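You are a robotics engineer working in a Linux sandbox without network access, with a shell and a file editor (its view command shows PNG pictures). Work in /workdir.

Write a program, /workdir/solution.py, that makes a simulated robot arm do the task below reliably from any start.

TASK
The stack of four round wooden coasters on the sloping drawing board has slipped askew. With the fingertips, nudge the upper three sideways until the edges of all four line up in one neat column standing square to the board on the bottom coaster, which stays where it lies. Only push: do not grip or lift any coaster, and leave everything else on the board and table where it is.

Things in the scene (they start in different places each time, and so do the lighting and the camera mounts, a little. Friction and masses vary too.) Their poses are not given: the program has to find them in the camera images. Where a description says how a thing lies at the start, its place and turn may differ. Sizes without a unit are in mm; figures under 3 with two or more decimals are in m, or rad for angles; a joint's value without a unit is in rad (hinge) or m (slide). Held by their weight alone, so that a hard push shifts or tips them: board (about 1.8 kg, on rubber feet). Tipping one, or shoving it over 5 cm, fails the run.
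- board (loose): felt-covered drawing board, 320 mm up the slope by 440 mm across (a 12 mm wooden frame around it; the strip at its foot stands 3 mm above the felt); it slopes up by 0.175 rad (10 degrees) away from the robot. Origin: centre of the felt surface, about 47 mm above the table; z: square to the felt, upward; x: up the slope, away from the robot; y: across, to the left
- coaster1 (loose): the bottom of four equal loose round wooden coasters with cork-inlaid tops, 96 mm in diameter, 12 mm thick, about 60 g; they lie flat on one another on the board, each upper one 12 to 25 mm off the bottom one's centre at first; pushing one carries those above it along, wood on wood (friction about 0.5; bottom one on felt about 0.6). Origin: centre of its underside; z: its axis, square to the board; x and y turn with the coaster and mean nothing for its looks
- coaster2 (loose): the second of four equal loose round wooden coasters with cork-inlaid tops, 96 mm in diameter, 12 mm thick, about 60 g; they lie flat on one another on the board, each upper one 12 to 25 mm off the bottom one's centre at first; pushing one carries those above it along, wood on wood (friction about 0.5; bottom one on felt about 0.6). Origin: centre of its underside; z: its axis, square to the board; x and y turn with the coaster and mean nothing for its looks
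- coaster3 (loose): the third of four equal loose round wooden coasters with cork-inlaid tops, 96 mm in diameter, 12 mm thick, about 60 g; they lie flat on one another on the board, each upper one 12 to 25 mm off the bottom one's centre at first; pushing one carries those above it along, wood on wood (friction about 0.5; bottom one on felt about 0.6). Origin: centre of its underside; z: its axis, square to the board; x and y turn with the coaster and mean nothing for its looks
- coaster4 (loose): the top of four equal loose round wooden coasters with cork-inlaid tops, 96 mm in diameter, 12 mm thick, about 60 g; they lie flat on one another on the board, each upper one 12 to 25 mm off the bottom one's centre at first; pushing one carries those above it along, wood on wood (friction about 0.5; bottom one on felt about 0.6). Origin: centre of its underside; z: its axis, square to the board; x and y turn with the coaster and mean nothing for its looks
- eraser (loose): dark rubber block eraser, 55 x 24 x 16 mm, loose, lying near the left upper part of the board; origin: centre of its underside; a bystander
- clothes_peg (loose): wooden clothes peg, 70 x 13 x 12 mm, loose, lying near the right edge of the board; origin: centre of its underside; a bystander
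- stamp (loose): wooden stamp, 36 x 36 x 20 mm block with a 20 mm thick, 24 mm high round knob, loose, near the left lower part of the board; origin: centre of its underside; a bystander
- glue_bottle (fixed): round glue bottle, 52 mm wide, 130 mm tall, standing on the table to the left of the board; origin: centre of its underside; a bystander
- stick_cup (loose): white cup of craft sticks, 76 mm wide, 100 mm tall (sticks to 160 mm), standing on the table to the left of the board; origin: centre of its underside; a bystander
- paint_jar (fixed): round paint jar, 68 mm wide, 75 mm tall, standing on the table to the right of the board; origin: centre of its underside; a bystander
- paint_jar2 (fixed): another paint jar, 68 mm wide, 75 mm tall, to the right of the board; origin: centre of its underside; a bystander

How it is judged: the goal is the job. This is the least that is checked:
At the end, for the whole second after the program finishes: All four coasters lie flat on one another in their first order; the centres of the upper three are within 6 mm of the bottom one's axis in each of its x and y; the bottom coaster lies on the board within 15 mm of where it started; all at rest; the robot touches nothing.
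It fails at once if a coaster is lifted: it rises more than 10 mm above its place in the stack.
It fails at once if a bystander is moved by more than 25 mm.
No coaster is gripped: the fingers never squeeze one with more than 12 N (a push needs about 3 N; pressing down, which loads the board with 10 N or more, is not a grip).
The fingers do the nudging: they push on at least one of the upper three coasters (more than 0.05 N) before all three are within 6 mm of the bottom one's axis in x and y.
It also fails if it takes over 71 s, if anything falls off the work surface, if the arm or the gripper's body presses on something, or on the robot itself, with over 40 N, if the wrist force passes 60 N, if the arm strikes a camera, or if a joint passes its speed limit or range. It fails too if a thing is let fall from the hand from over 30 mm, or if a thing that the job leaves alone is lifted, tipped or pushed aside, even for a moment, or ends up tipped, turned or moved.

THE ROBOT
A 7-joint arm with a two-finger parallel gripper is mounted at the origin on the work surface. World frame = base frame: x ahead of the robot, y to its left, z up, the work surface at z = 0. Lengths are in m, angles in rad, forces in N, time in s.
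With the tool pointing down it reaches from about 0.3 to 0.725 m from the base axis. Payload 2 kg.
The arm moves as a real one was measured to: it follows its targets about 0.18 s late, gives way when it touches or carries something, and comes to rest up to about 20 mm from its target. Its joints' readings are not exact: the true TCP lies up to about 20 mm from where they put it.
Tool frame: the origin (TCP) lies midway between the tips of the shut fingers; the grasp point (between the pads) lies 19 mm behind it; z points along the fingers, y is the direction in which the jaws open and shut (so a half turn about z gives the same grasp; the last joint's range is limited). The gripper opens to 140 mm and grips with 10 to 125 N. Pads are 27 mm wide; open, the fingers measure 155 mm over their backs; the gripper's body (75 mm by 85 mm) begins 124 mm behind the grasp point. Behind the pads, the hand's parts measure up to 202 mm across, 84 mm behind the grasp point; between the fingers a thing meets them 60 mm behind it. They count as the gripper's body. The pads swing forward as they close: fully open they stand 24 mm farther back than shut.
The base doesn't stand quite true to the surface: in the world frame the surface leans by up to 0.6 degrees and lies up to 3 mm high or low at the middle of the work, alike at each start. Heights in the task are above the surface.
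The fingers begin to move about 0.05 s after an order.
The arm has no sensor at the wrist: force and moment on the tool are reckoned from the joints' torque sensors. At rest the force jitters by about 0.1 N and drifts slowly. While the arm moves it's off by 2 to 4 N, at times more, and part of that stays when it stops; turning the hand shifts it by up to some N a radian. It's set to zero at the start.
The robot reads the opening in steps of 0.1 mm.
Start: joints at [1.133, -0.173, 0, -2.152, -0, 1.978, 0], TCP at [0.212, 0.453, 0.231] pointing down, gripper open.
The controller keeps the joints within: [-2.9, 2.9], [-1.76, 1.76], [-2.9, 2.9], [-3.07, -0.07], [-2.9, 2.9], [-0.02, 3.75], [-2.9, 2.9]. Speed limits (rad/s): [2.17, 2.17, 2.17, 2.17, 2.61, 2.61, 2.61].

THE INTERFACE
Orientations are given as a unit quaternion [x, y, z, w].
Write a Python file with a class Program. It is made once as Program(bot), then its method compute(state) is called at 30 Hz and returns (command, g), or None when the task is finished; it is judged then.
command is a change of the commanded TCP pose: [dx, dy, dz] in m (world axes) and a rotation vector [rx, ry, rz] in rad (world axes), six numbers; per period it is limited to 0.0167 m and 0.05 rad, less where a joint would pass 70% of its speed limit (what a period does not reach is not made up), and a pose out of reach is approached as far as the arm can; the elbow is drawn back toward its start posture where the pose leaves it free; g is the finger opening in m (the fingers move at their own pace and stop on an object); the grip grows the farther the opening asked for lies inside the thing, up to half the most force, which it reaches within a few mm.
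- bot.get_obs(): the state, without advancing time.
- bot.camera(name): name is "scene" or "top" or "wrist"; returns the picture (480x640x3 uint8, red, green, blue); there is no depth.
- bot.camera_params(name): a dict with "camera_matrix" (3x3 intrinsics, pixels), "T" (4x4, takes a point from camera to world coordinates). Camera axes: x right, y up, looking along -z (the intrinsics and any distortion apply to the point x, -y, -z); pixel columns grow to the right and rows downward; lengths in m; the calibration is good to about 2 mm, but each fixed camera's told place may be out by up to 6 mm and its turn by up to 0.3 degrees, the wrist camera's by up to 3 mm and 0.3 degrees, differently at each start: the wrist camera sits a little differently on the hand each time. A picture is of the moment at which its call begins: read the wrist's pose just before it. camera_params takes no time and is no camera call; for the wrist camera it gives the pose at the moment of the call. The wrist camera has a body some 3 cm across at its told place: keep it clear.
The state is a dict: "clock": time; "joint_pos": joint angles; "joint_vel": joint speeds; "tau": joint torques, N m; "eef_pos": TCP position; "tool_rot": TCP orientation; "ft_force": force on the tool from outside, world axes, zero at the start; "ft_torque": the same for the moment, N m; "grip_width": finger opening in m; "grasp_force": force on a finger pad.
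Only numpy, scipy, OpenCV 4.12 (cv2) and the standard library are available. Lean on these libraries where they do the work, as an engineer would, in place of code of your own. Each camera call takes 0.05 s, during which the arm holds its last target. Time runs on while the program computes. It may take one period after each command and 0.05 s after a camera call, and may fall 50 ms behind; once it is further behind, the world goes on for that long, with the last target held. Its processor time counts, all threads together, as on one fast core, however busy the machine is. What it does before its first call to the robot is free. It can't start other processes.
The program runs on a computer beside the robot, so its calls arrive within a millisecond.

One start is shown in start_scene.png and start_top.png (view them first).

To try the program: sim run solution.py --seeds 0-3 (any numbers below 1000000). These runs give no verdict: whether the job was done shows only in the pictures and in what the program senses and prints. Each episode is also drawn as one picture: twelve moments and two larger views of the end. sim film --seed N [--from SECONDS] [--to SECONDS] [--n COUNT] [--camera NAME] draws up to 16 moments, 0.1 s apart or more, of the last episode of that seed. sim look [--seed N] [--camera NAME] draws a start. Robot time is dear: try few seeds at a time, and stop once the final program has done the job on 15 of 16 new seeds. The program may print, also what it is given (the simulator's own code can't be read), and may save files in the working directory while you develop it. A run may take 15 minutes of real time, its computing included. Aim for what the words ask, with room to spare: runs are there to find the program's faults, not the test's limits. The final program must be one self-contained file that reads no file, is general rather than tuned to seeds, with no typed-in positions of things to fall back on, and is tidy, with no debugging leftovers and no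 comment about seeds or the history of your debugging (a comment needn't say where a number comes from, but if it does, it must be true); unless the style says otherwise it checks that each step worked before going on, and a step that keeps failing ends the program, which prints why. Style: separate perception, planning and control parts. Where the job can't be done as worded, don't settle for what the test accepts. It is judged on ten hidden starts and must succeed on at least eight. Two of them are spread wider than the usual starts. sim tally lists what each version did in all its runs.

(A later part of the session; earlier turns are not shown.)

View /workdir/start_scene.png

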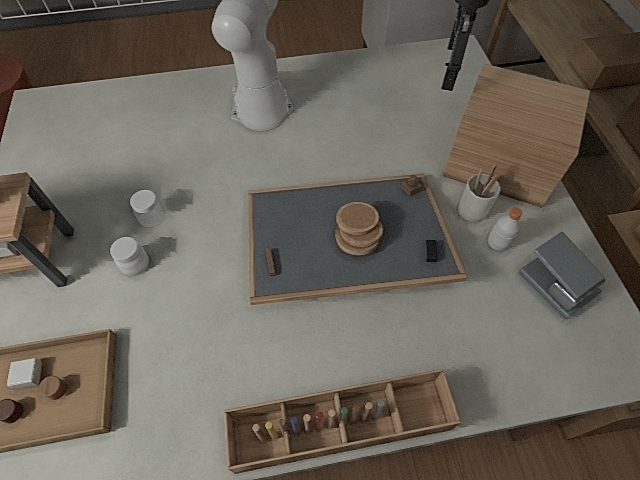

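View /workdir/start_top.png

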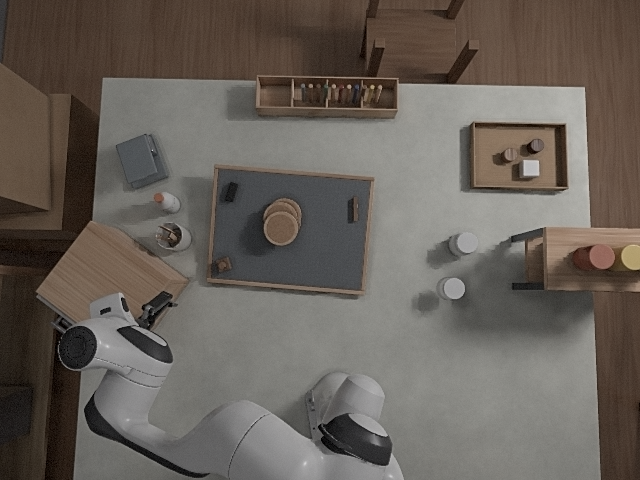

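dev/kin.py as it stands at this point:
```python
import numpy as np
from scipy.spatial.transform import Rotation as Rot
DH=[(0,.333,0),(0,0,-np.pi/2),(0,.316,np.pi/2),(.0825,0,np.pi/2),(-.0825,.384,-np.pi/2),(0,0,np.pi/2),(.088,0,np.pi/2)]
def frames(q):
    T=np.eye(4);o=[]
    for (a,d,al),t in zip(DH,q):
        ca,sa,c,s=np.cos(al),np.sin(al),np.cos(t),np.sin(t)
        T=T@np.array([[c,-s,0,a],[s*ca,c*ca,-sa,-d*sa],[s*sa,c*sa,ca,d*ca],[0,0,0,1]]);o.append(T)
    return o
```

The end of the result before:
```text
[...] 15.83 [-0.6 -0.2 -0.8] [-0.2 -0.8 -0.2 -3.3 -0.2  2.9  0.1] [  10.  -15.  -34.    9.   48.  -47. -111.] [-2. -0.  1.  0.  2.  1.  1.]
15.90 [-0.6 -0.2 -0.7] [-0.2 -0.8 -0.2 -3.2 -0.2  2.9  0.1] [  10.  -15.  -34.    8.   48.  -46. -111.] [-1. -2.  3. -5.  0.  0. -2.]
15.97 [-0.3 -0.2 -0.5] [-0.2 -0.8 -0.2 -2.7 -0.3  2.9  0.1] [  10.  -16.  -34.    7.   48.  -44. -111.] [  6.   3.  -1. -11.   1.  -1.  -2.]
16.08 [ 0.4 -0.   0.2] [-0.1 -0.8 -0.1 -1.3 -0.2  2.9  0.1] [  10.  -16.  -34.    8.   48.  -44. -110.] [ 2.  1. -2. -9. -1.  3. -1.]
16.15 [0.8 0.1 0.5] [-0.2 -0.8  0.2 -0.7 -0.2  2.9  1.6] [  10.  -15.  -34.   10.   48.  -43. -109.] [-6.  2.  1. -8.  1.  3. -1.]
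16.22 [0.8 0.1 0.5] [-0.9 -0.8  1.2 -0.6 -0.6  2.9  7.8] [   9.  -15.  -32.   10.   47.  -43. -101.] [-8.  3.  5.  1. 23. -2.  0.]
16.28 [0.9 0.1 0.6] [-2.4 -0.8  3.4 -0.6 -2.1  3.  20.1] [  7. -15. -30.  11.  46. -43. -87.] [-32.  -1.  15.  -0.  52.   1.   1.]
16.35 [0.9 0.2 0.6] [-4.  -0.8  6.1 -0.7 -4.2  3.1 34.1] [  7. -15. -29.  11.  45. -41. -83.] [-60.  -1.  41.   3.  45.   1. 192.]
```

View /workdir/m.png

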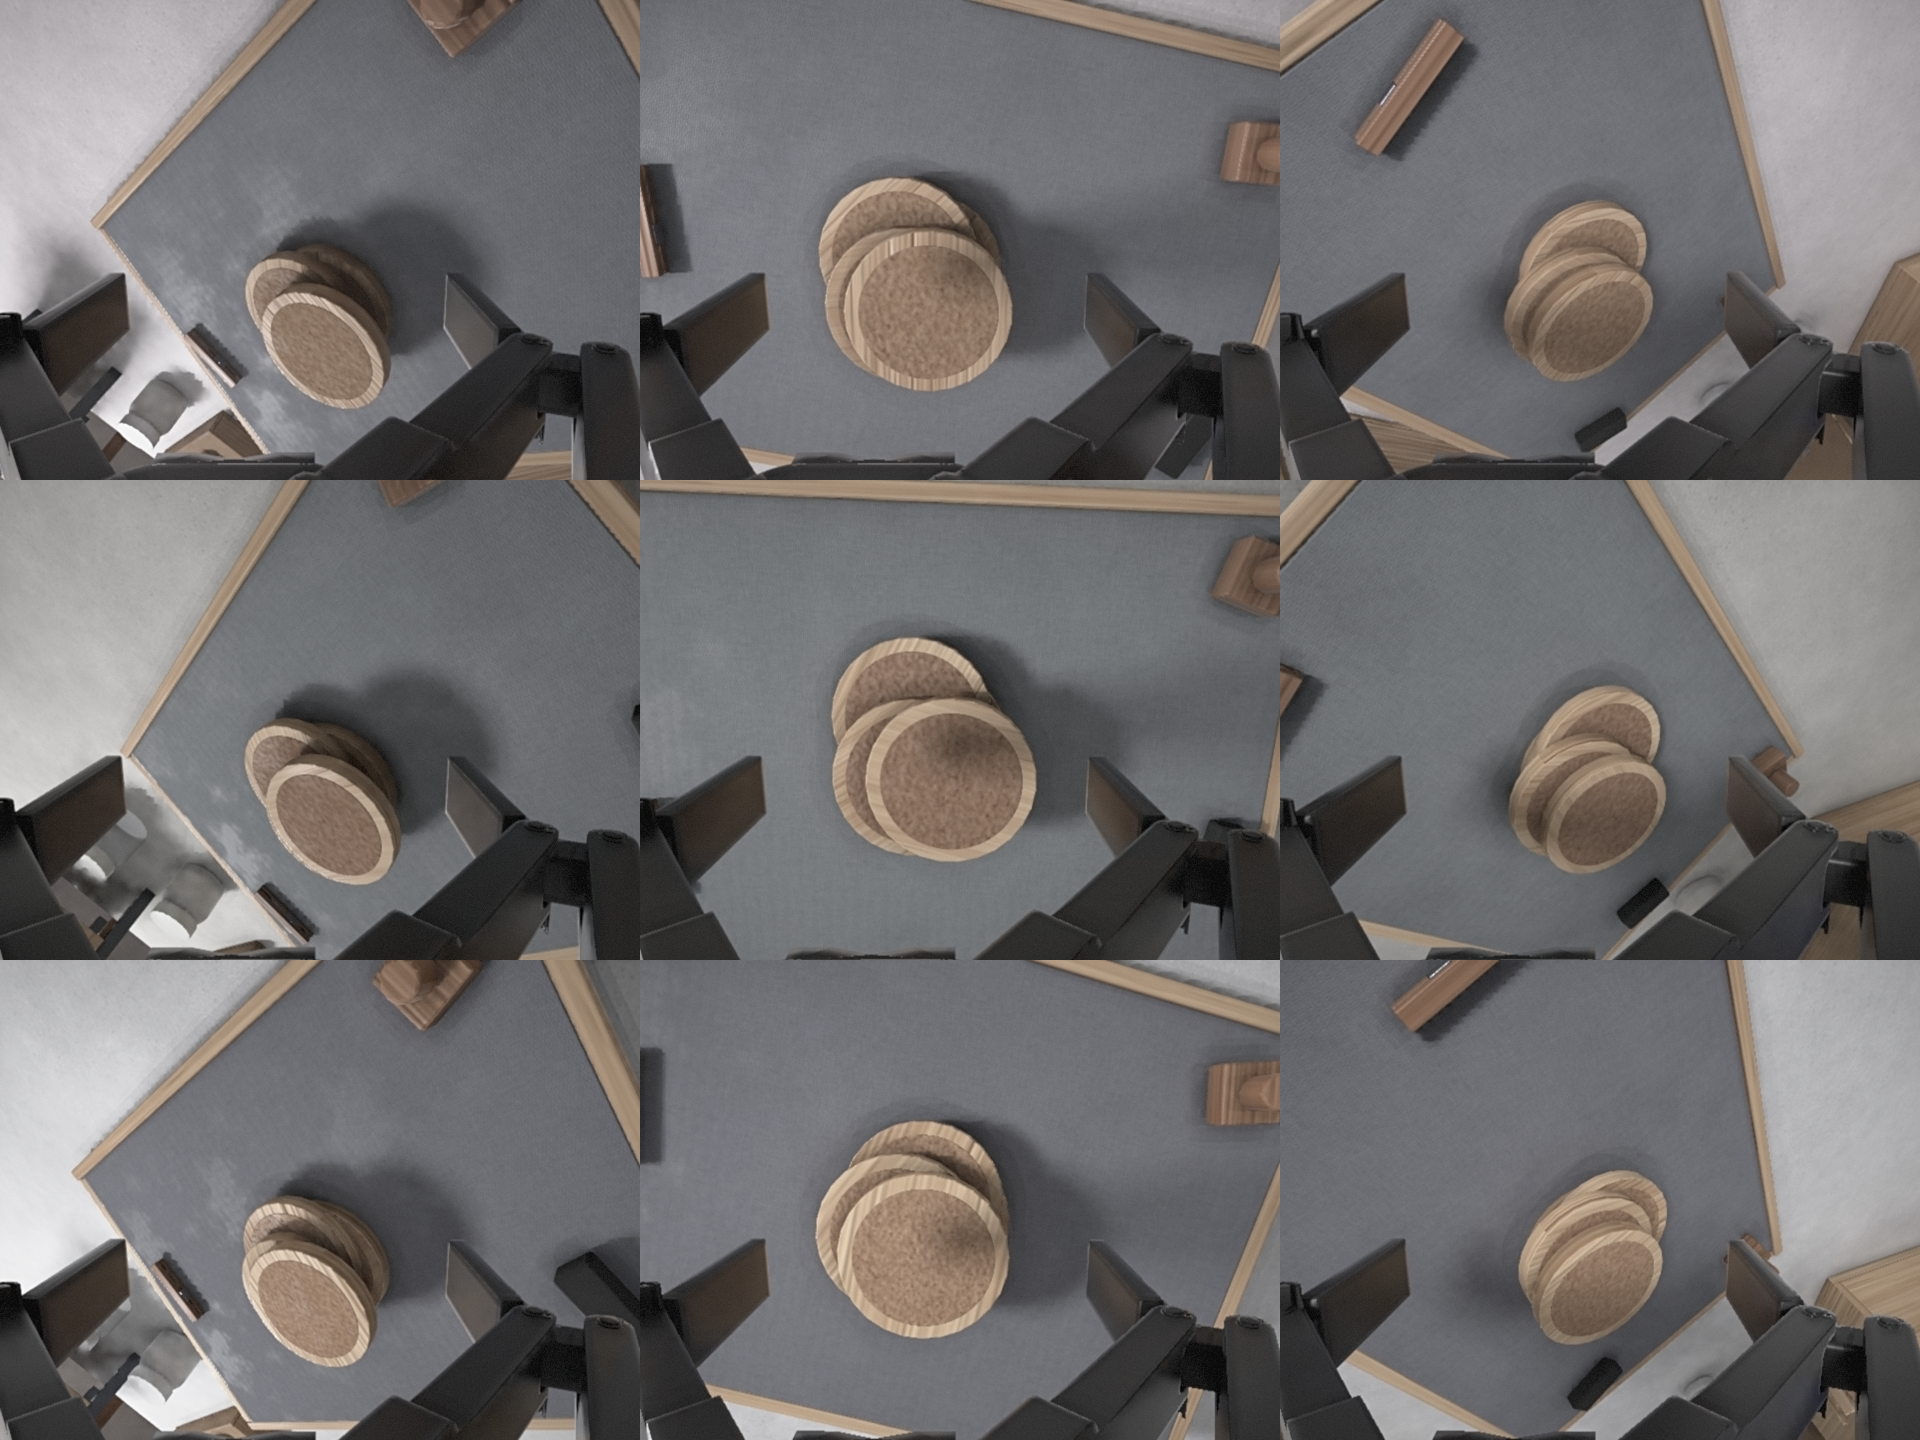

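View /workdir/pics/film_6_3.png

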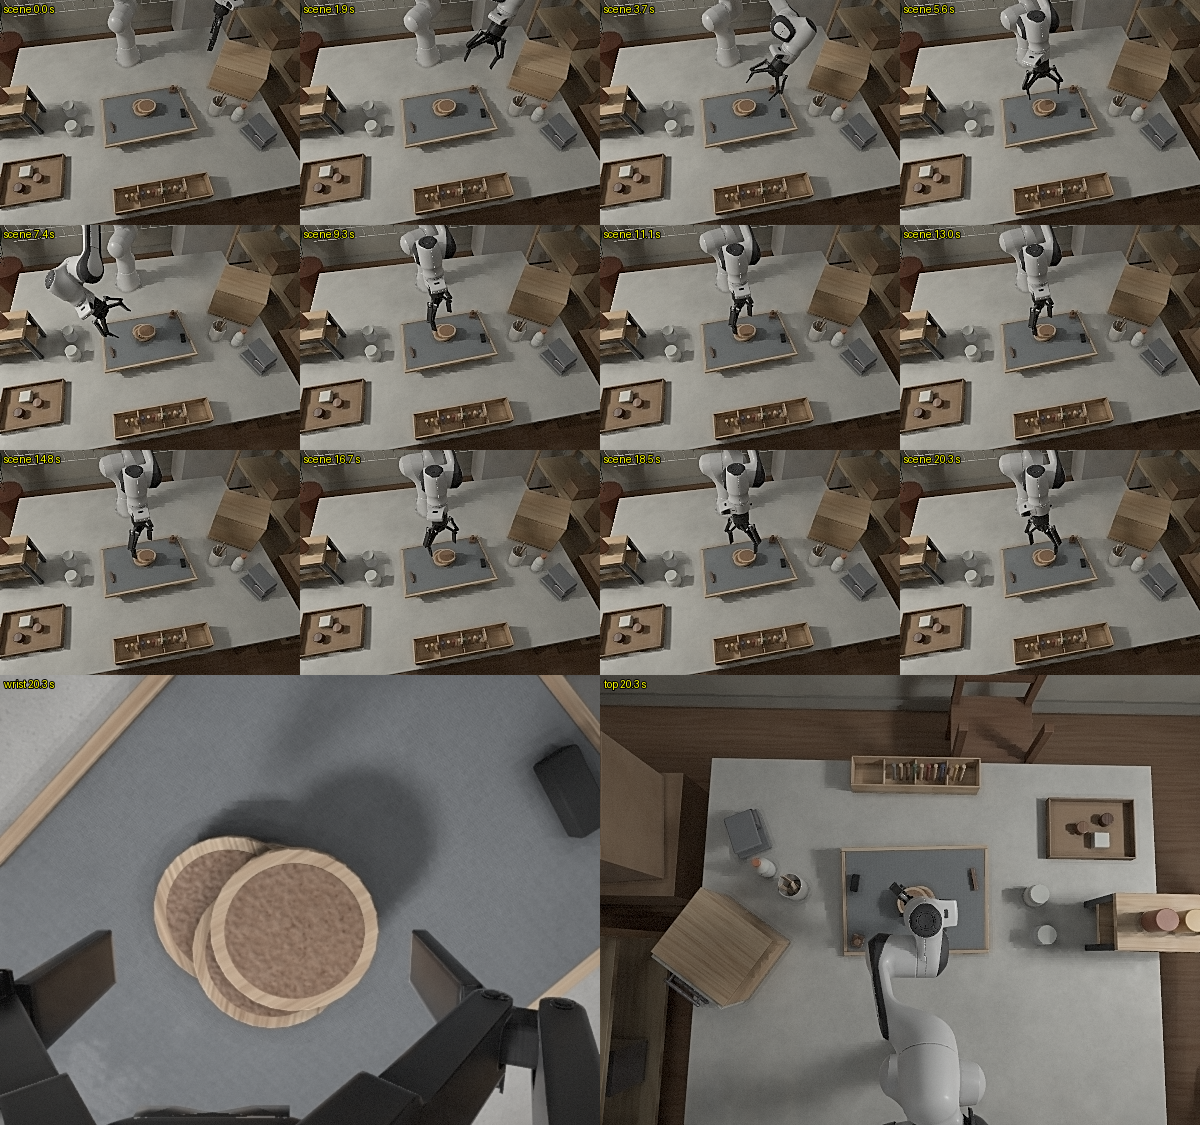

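```bash
cd /workdir; cat > dev/t5.py <<'E'
import sys,glob,pickle; sys.path.insert(0,'dev')
from kin import *
import cv2
from scipy.signal import savgol_filter
np.set_printoptions(precision=4,suppress=True,linewidth=200)
def fk(q):
    F=frames(q);p=F[-1][:3,3]+.350866*F[-1][:3,2]
    return p,Rot.from_matrix(F[-1][:3,:3]),np.array([np.r_[np.cross(f[:3,2],p-f[:3,3]),f[:3,2]] for f in F]).T
img=np.full((1200,2100,3),255,np.uint8)
for fi,f in enumerate(sorted(glob.glob('data/e2_*'))):
    log,shots,info=pickle.load(open(f,'rb'))
    t=np.array([l[0]['clock'] for l in log]); q=np.array([l[0]['joint_pos'] for l in log]); v=np.array([l[0]['joint_vel'] for l in log]); qd=[]
    for i,(st,p,r,g,e,u) in enumerate(log):
        cp=p+u[:3]; cR=Rot.from_rotvec(u[3:])*Rot.from_quat(r); x=q[min(i+5,len(q)-1)].copy()
        for k in range(3):
            a,b,J=fk(x); x+=np.linalg.pinv(J)@np.r_[cp-a,(cR*b.inv()).as_rotvec()]
        qd.append(x)
    qd=np.array(qd); acc=savgol_filter(v,5,2,deriv=1,delta=1/30,axis=0)
    for j in range(7):
        best=None
        for d in np.arange(0,0.16,0.01):
            m=(abs(v[:,j])>0.015)&(abs(v[:,j])<0.5)&((t>10)|(t<3)); e=np.interp(t-d,t,qd[:,j])-q[:,j]
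            A=np.c_[v[:,j],acc[:,j],np.sign(v[:,j]),np.ones(len(t))]
            x=np.linalg.lstsq(A[m],e[m],rcond=None)[0]; r=(A[m]@x-e[m]).std()
            if best is None or r<best[0]: best=(r,d,x,e-A[:,:2]@x[:2])
        print(fi,j+1,'res %.4f d %.2f'%best[:2],best[2])
        for vv,ee in zip(v[t>10,j],best[3][t>10]):
            if abs(vv)<.15 and abs(ee)<.05: cv2.circle(img,(int(j*300+150+vv*1000),int(fi*400+200-ee*4000)),1,(0,0,0),-1)
        cv2.line(img,(j*300,fi*400+200),(j*300+290,fi*400+200),(0,0,255))
cv2.imwrite('m.png',img)
E
python3 dev/t5.py
```

View /workdir/m.png

```text
0 1 res 0.0011 d 0.10 [ 0.1191  0.0112 -0.0036 -0.0045]
0 2 res 0.0060 d 0.11 [ 0.15    0.0111  0.0161 -0.0022]
0 3 res 0.0026 d 0.00 [ 0.2061  0.0118  0.0016 -0.0016]
0 4 res 0.0089 d 0.15 [0.1152 0.0077 0.0162 0.014 ]
0 5 res 0.0017 d 0.10 [0.1249 0.0115 0.0241 0.0188]
0 6 res 0.0135 d 0.00 [ 0.0375  0.0152  0.0242 -0.0223]
0 7 res 0.0317 d 0.15 [ 0.1429  0.0009 -0.0171 -0.0171]
1 1 res 0.0103 d 0.08 [ 0.0782  0.0108  0.0089 -0.0177]
1 2 res 0.0301 d 0.15 [0.0211 0.0092 0.031  0.0155]
1 3 res 0.0335 d 0.15 [0.166  0.0077 0.028  0.0511]
1 4 res 0.0543 d 0.15 [0.3725 0.0111 0.0014 0.0457]
1 5 res 0.0261 d 0.15 [ 0.0199 -0.004  -0.0459 -0.071 ]
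1 6 res 0.0474 d 0.15 [-0.0685  0.0037  0.0356 -0.0265]
1 7 res 0.0308 d 0.15 [ 0.0579  0.0111 -0.0389  0.0855]
2 1 res 0.0032 d 0.15 [0.0863 0.0021 0.0015 0.0055]
2 2 res 0.0075 d 0.08 [ 0.1549  0.017   0.0187 -0.0006]
2 3 res 0.0099 d 0.00 [ 0.056   0.0178  0.0038 -0.0156]
2 4 res 0.0115 d 0.15 [0.1309 0.0139 0.0127 0.0153]
2 5 res 0.0049 d 0.15 [0.1011 0.0034 0.0231 0.0228]
2 6 res 0.0135 d 0.01 [ 0.0137  0.0196  0.0342 -0.0183]
2 7 res 0.0345 d 0.10 [ 0.1965  0.0024  0.0332 -0.0756]
```

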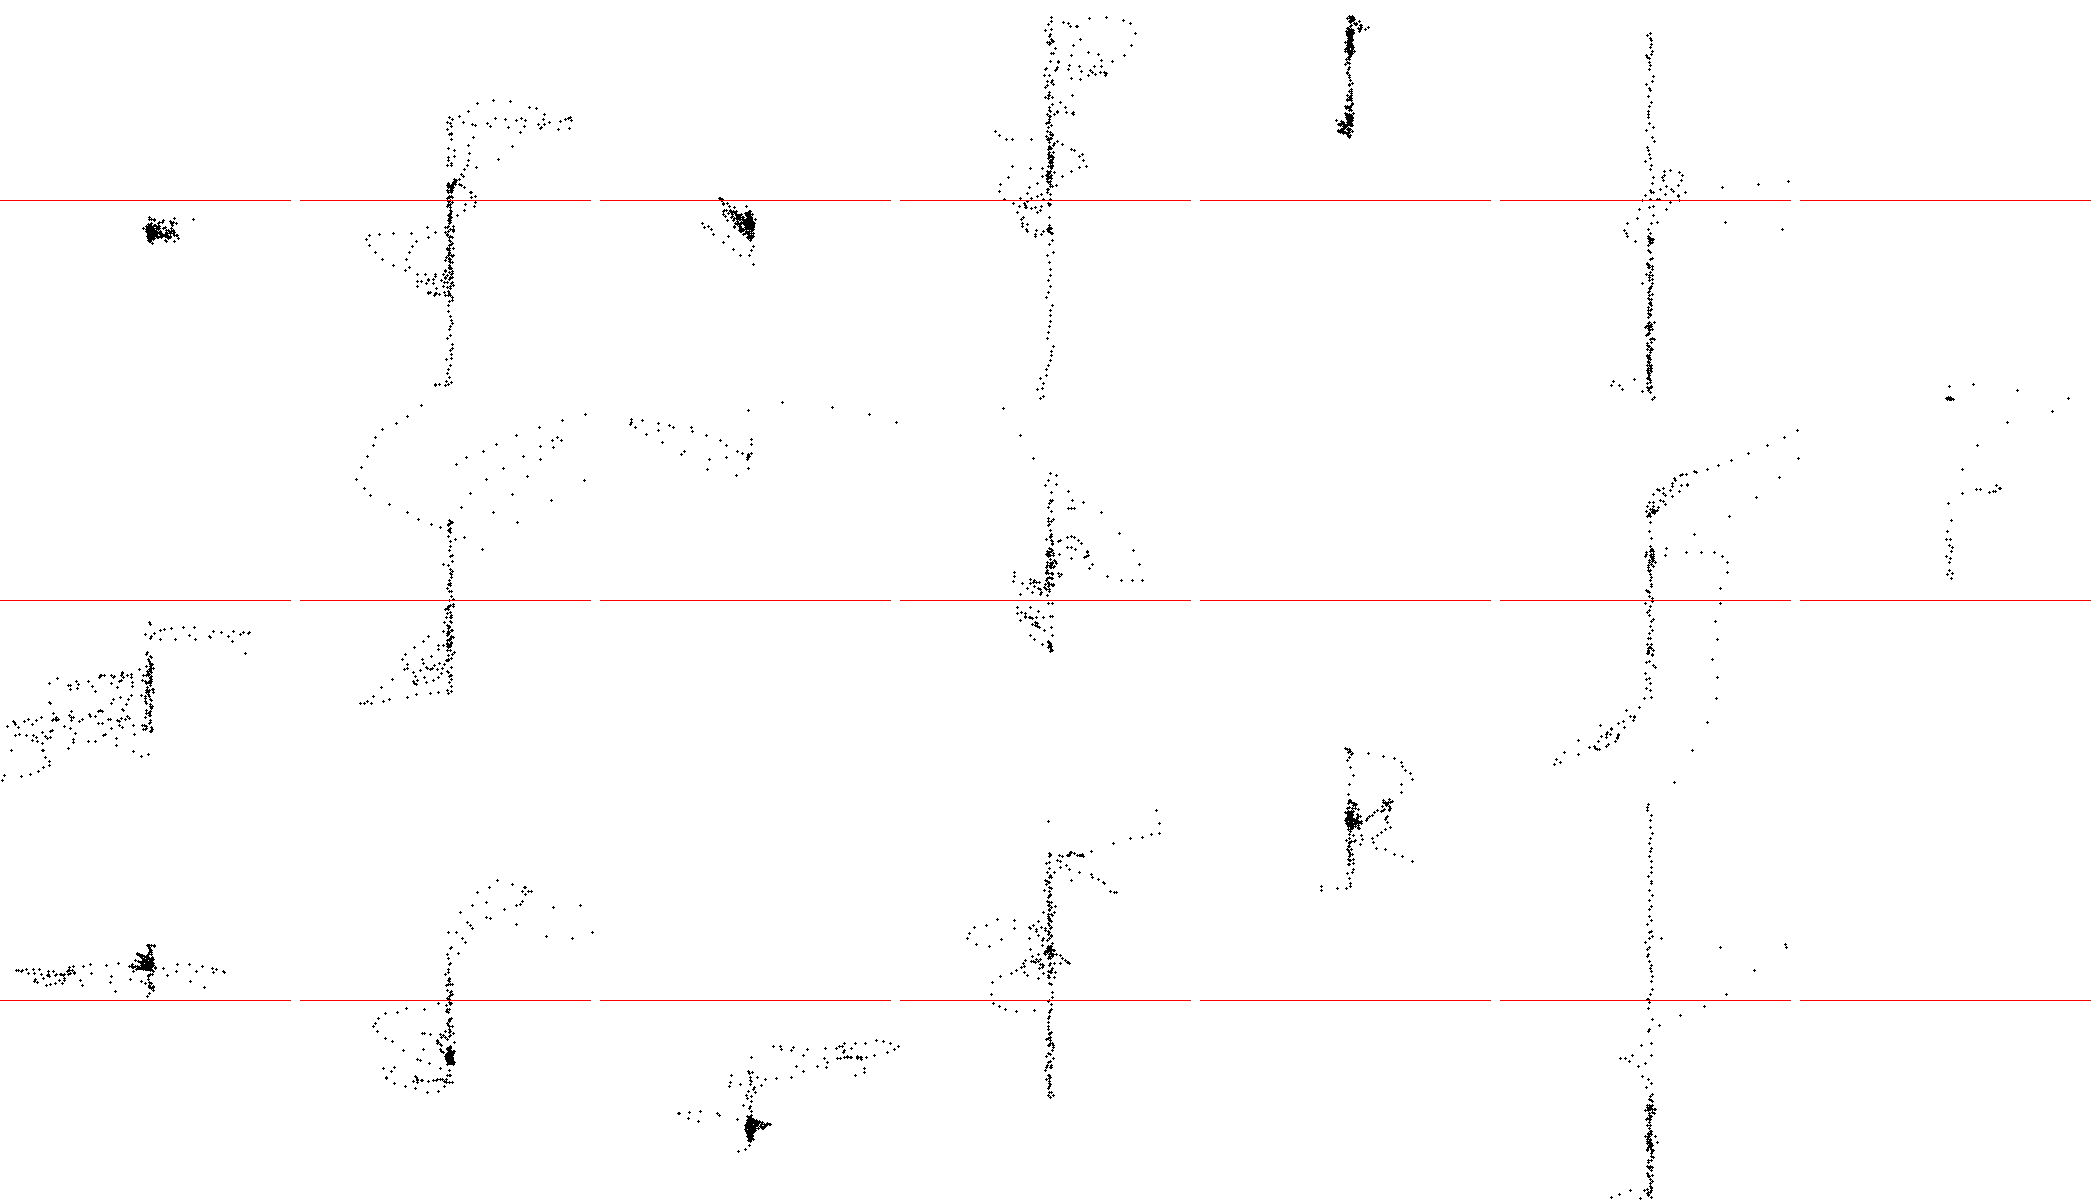

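```bash
cd /workdir; cat > dev/t6.py <<'E'
import sys,glob,pickle; sys.path.insert(0,'dev')
from kin import *
from scipy.optimize import least_squares
np.set_printoptions(precision=4,suppress=True,linewidth=200)
def fk(q):
    F=frames(q);p=F[-1][:3,3]+.350866*F[-1][:3,2]
    return p,Rot.from_matrix(F[-1][:3,:3]),np.array([np.r_[np.cross(f[:3,2],p-f[:3,3]),f[:3,2]] for f in F]).T
def sim(x,t,qd,q0):
    d,tau,m,de,b=x; h=.004; tt=np.arange(t[0],t[-1],h); u=np.interp(tt-d,t,qd).tolist(); q=q0; v=0; o=[]
    for ui in u:
        vn=(v*m/h+ui-q+b); vn=(vn-de if vn>de else vn+de if vn<-de else 0)/(m/h+tau); v=vn; q+=v*h; o.append(q)
    return np.interp(t,tt,o)
for f in sorted(glob.glob('data/ex_*'))+sorted(glob.glob('data/e2_*')):
    log,shots,info=pickle.load(open(f,'rb'))
    ex='ex_' in f
    log=[l for l in log if (3.8 if ex else 10.3)<l[0]['clock']<21.1]
    t=np.array([l[0]['clock'] for l in log]); q=np.array([l[0]['joint_pos'] for l in log]); qd=[]
    for i,l in enumerate(log):
        u=np.zeros(6) if ex else l[5]
        cp=l[1]+u[:3]; cR=Rot.from_rotvec(u[3:])*Rot.from_quat(l[2]); x=q[min(i+5,len(q)-1)].copy()
        for k in range(3):
            a,b,J=fk(x); x+=np.linalg.pinv(J)@np.r_[cp-a,(cR*b.inv()).as_rotvec()]
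        qd.append(x)
    qd=np.array(qd)
    for j in range(7):
        r=least_squares(lambda x:sim(x,t,qd[:,j],q[0,j])-q[:,j],[.05,.12,.008,.01,np.median(q[:,j]-qd[:,j])],bounds=([0,.01,.0005,0,-.3],[.2,.4,.05,.06,.3]),x_scale=[.02,.02,.003,.003,.003],diff_step=1e-2)
        print(f[5:8],j+1,'res %.4f'%r.fun.std(),r.x)
E
python3 dev/t6.py
```

```text
ex_ 1 res 0.0040 [0.1324 0.0443 0.0043 0.003  0.0035]
ex_ 2 res 0.0053 [0.1137 0.1963 0.0185 0.0156 0.0084]
ex_ 3 res 0.0043 [ 0.1025  0.1047  0.0049  0.0025 -0.0025]
ex_ 4 res 0.0036 [ 0.1557  0.1541  0.0042  0.0136 -0.0011]
ex_ 5 res 0.0041 [0.     0.2802 0.0005 0.     0.0013]
ex_ 6 res 0.0067 [0.0759 0.4    0.0005 0.0233 0.0024]
ex_ 7 res 0.0025 [ 0.1232  0.1042  0.0041  0.017  -0.0025]
e2_ 1 res 0.0009 [0.     0.2532 0.0224 0.003  0.011 ]
e2_ 2 res 0.0067 [ 0.1165  0.0458  0.0153  0.0275 -0.001 ]
e2_ 3 res 0.0011 [ 0.0117  0.1154  0.0178  0.0069 -0.0005]
e2_ 4 res 0.0055 [0.1081 0.354  0.0111 0.0407 0.007 ]
e2_ 5 res 0.0003 [ 0.      0.4     0.0485  0.0122 -0.0313]
e2_ 6 res 0.0078 [0.     0.01   0.0296 0.0417 0.0247]
e2_ 7 res 0.0006 [0.0624 0.1559 0.0057 0.0178 0.0663]
e2_ 1 res 0.0036 [0.1805 0.1179 0.0005 0.0033 0.0179]
e2_ 2 res 0.0216 [ 0.2     0.01    0.0474  0.0328 -0.0165]
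e2_ 3 res 0.0122 [ 0.149   0.1137  0.05    0.0266 -0.0716]
e2_ 4 res 0.0194 [ 0.2     0.4     0.0005  0.06   -0.0441]
e2_ 5 res 0.0288 [0.     0.4    0.0005 0.     0.1225]
e2_ 6 res 0.0301 [0.2    0.4    0.0005 0.06   0.032 ]
e2_ 7 res 0.0306 [ 0.0209  0.1982  0.05    0.     -0.1123]
e2_ 1 res 0.0018 [ 0.0869  0.1804  0.0059  0.     -0.0087]
e2_ 2 res 0.0038 [ 0.1199  0.1373  0.008   0.0184 -0.0043]
e2_ 3 res 0.0033 [0.0595 0.1856 0.0057 0.0002 0.0309]
e2_ 4 res 0.0072 [ 0.2     0.4     0.0005  0.0181 -0.0167]
e2_ 5 res 0.0025 [ 0.      0.2995  0.0005  0.0217 -0.0238]
e2_ 6 res 0.0066 [0.1191 0.01   0.0059 0.0428 0.0206]
e2_ 7 res 0.0020 [0.0985 0.1143 0.0023 0.0239 0.0862]
```

```bash
cd /workdir; cat > dev/plot.py <<'E'
import cv2,numpy as np
def plot(panels,t,name='m.png',W=1800,H=260):
    img=np.full((H*len(panels),W,3),255,np.uint8); cols=[(0,0,0),(0,0,255),(255,0,0),(0,160,0),(200,0,200)]
    X=((t-t[0])/(t[-1]-t[0])*(W-70)+60)
    for k,(title,ys) in enumerate(panels):
        lo=min(np.min(y) for y in ys); hi=max(np.max(y) for y in ys)+1e-9
        Y=lambda y:k*H+H-10-(y-lo)/(hi-lo)*(H-20)
        for s in range(int(t[0])+1,int(t[-1])+1):
            x=int(np.interp(s,t,X)); cv2.line(img,(x,k*H),(x,k*H+H),(225,225,225)); cv2.putText(img,str(s),(x,k*H+H-2),0,.4,(0,0,0))
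        for y in np.linspace(lo,hi,5): cv2.line(img,(60,int(Y(y))),(W,int(Y(y))),(225,225,225)); cv2.putText(img,'%.1f'%y,(0,int(Y(y))+4),0,.45,(0,0,0))
        for y,c in zip(ys,cols): cv2.polylines(img,[np.c_[X,Y(np.asarray(y))].astype(np.int32)],False,c,1,cv2.LINE_AA)
        cv2.putText(img,title,(80,k*H+25),0,.6,(0,0,0))
    cv2.imwrite(name,img)
E
python3 - <<'E'
s=open('/workdir/dev/t6.py').read()
s=s[:s.index('    for j in range(7)')]
s=s.replace("for f in sorted(glob.glob('data/ex_*'))+sorted(glob.glob('data/e2_*')):","for f in sorted(glob.glob('data/e2_*'))[2:]:").replace('(3.8 if ex else 10.3)','8.8')
s+='''
from plot import plot
tau=np.array([l[0]['tau'] for l in log])
plot([('j%d'%(j+1),[q[:,j]*1000,qd[:,j]*1000]) for j in (1,3,5)]+[('tau%d'%(j+1),[tau[:,j]]) for j in (1,3,5)],t)
'''
open('/workdir/dev/t7.py','w').write(s)
E
python3 dev/t7.py
```

View /workdir/m.png

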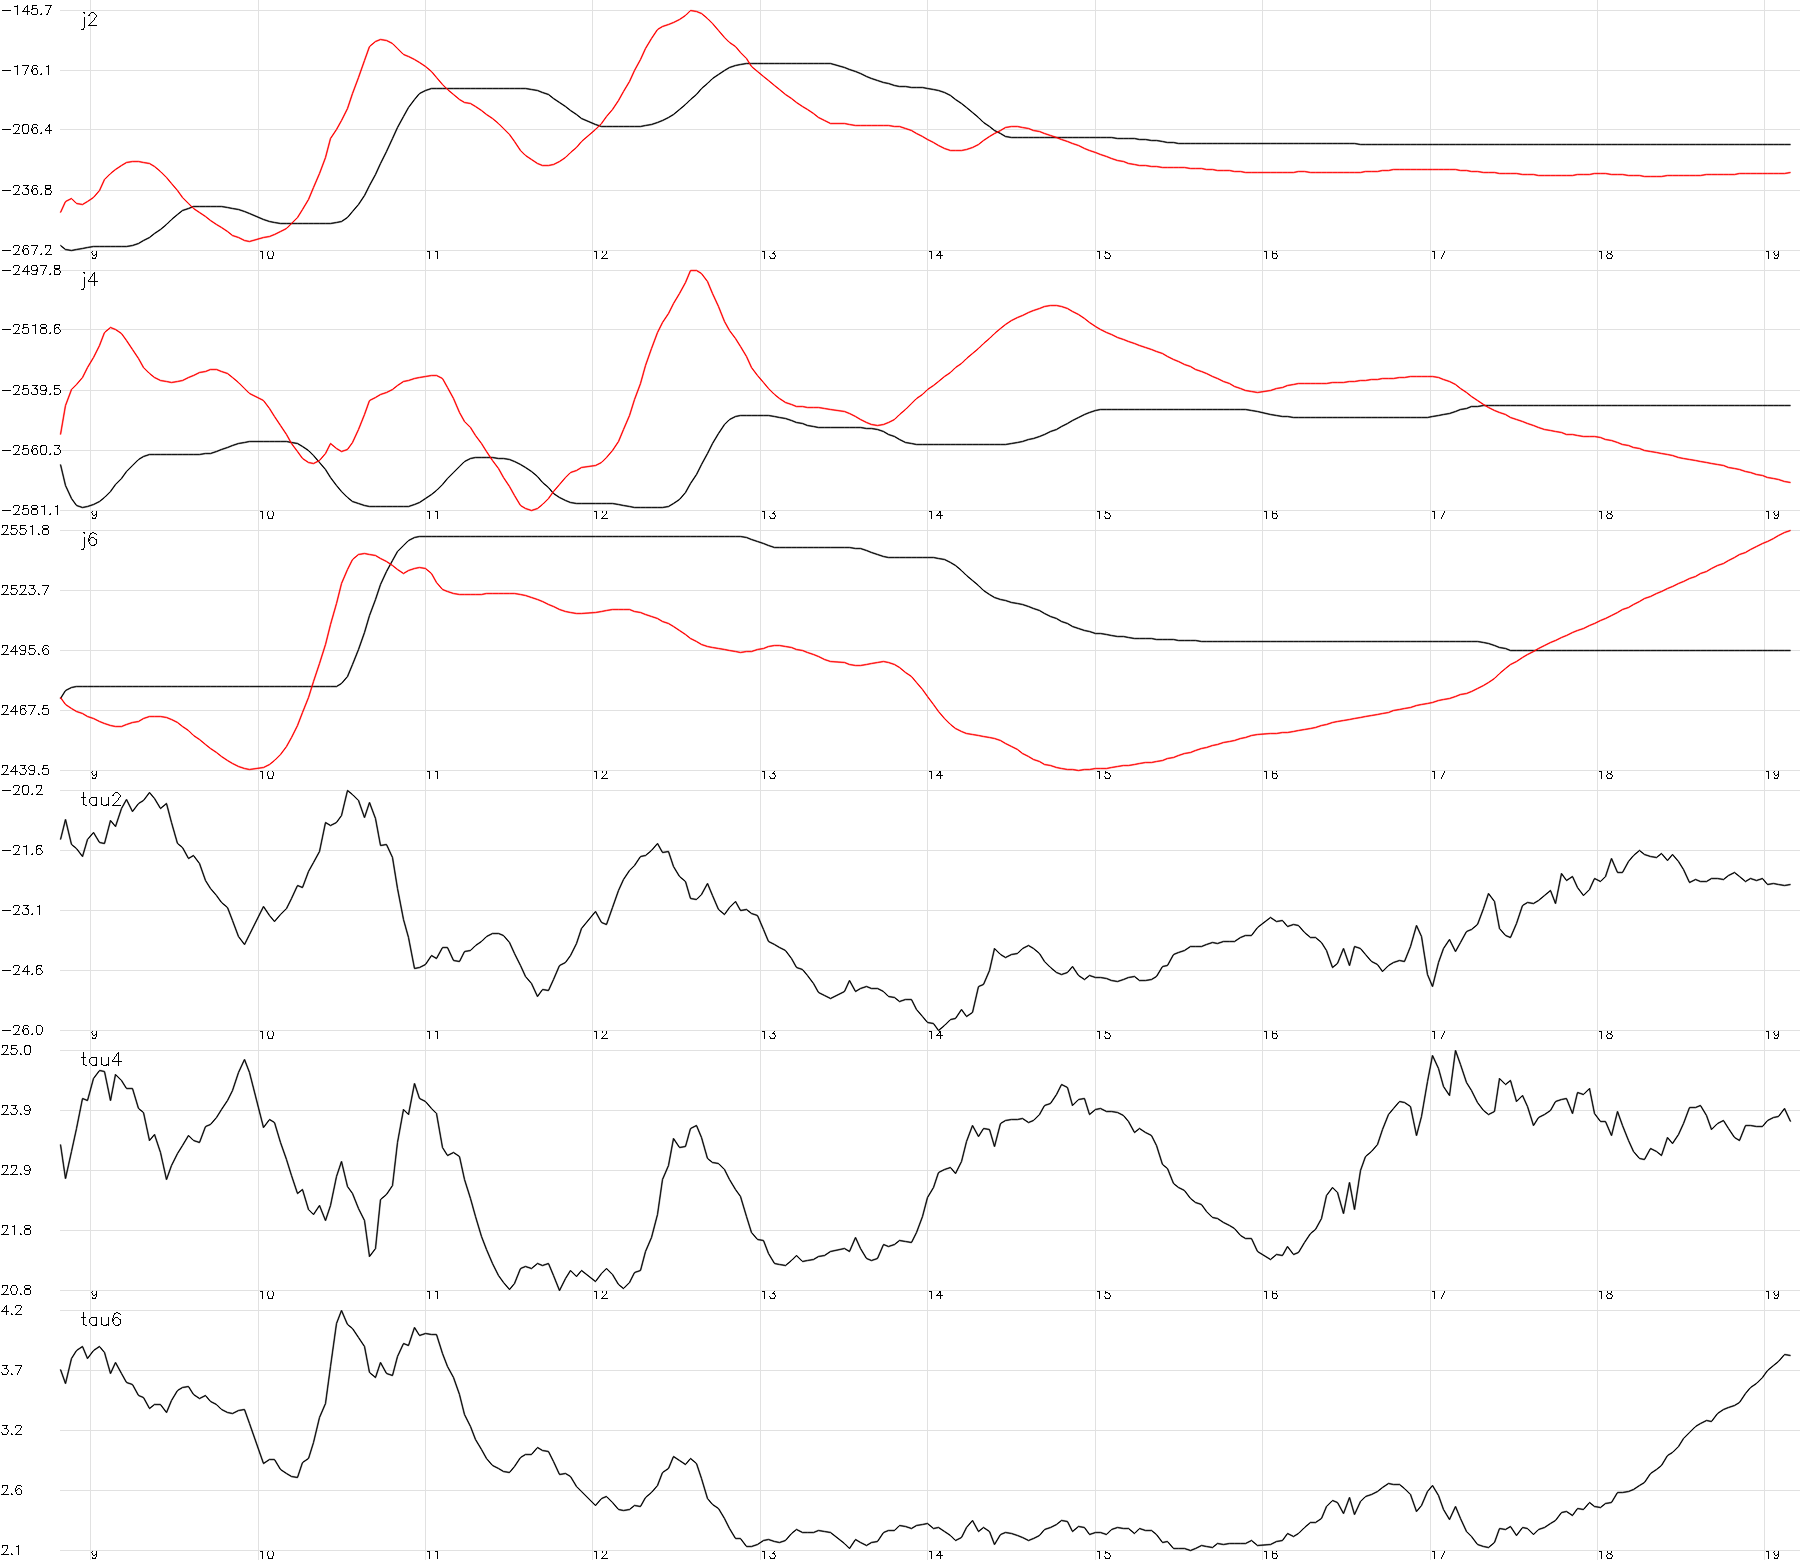

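```bash
cd /workdir; cat > dev/t8.py <<'E'
exec(open('dev/t6.py').read().split("for f in sorted")[0])
f=sorted(glob.glob('data/e2_*'))[2]
for f in (sorted(glob.glob('data/e2_*'))[0],f):
  log,shots,info=pickle.load(open(f,'rb')); log=[l for l in log if 9.5<l[0]['clock']<16.2]
  t=np.array([l[0]['clock'] for l in log]); q=np.array([l[0]['joint_pos'] for l in log]); v=np.array([l[0]['joint_vel'] for l in log]);tau=np.array([l[0]['tau'] for l in log]); qd=[];Js=[]
  for i,l in enumerate(log):
    u=l[5]; cp=l[1]+u[:3]; cR=Rot.from_rotvec(u[3:])*Rot.from_quat(l[2]); x=q[i].copy()
    for k in range(3):
        a,b,J=fk(x); x+=np.linalg.pinv(J)@np.r_[cp-a,(cR*b.inv()).as_rotvec()]
    qd.append(x)
    F=frames(q[i]); p=F[-1][:3,3]+.107*F[-1][:3,2]
    Js.append(np.array([np.r_[np.cross(f[:3,2],p-f[:3,3]),f[:3,2]] for f in F]).T)
  qd=np.array(qd);Js=np.array(Js); P=np.einsum('nij,nik->njk',Js[:,:3],Js[:,:3]);W=np.einsum('nij,nik->njk',Js[:,3:],Js[:,3:])
  for d in (0.03,.06,.09,.12):
    e=np.array([np.interp(t-d,t,qd[:,j]) for j in range(7)]).T-q
    A=[];b=[]
    for k,j in enumerate((1,3,5)):
        a=np.zeros((len(t),4+3*6)); a[:,0]=(P@e[...,None])[:,j,0];a[:,1]=(W@e[...,None])[:,j,0];a[:,2]=-(P@v[...,None])[:,j,0];a[:,3]=-(W@v[...,None])[:,j,0]
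        a[:,4+k*6:10+k*6]=np.c_[e[:,j],-v[:,j],np.ones(len(t)),q[:,[1,3,5]]-q[:,[1,3,5]].mean(0)]; A.append(a);b.append(tau[:,j])
    A=np.vstack(A);b=np.concatenate(b);x=np.linalg.lstsq(A,b,rcond=None)[0]
    print(d,(A@x-b).std().round(3),x[:4].round(1),x[4:].reshape(3,6)[:,:2].round(1).tolist())
E
python3 dev/t8.py
```

```text
0.03 0.34 [131.8  -4.9  -4.4  -3.2] [[37.4, 3.2], [31.6, -0.1], [26.2, 2.0]]
0.06 0.302 [188.2  -2.5   1.1  -2.4] [[39.8, 5.9], [33.9, 3.7], [27.8, 2.1]]
0.09 0.263 [263.4  -0.7   8.7  -1.4] [[41.2, 7.8], [34.4, 6.7], [29.3, 2.1]]
0.12 0.242 [331.2  -2.2  12.7  -1. ] [[41.8, 8.5], [32.8, 8.2], [31.5, 2.0]]
0.03 0.413 [290.    8.4  44.4  -1.8] [[15.3, -3.3], [12.9, -5.0], [22.0, 2.7]]
0.06 0.376 [361.9   4.4  53.6  -2.1] [[17.7, -1.6], [14.6, -1.7], [27.0, 3.7]]
0.09 0.335 [447.7  -1.   60.7  -2.3] [[20.1, 0.4], [15.2, 1.3], [32.4, 4.4]]
0.12 0.299 [539.9  -6.8  63.5  -2.4] [[21.4, 2.1], [13.9, 2.9], [36.7, 4.6]]
```

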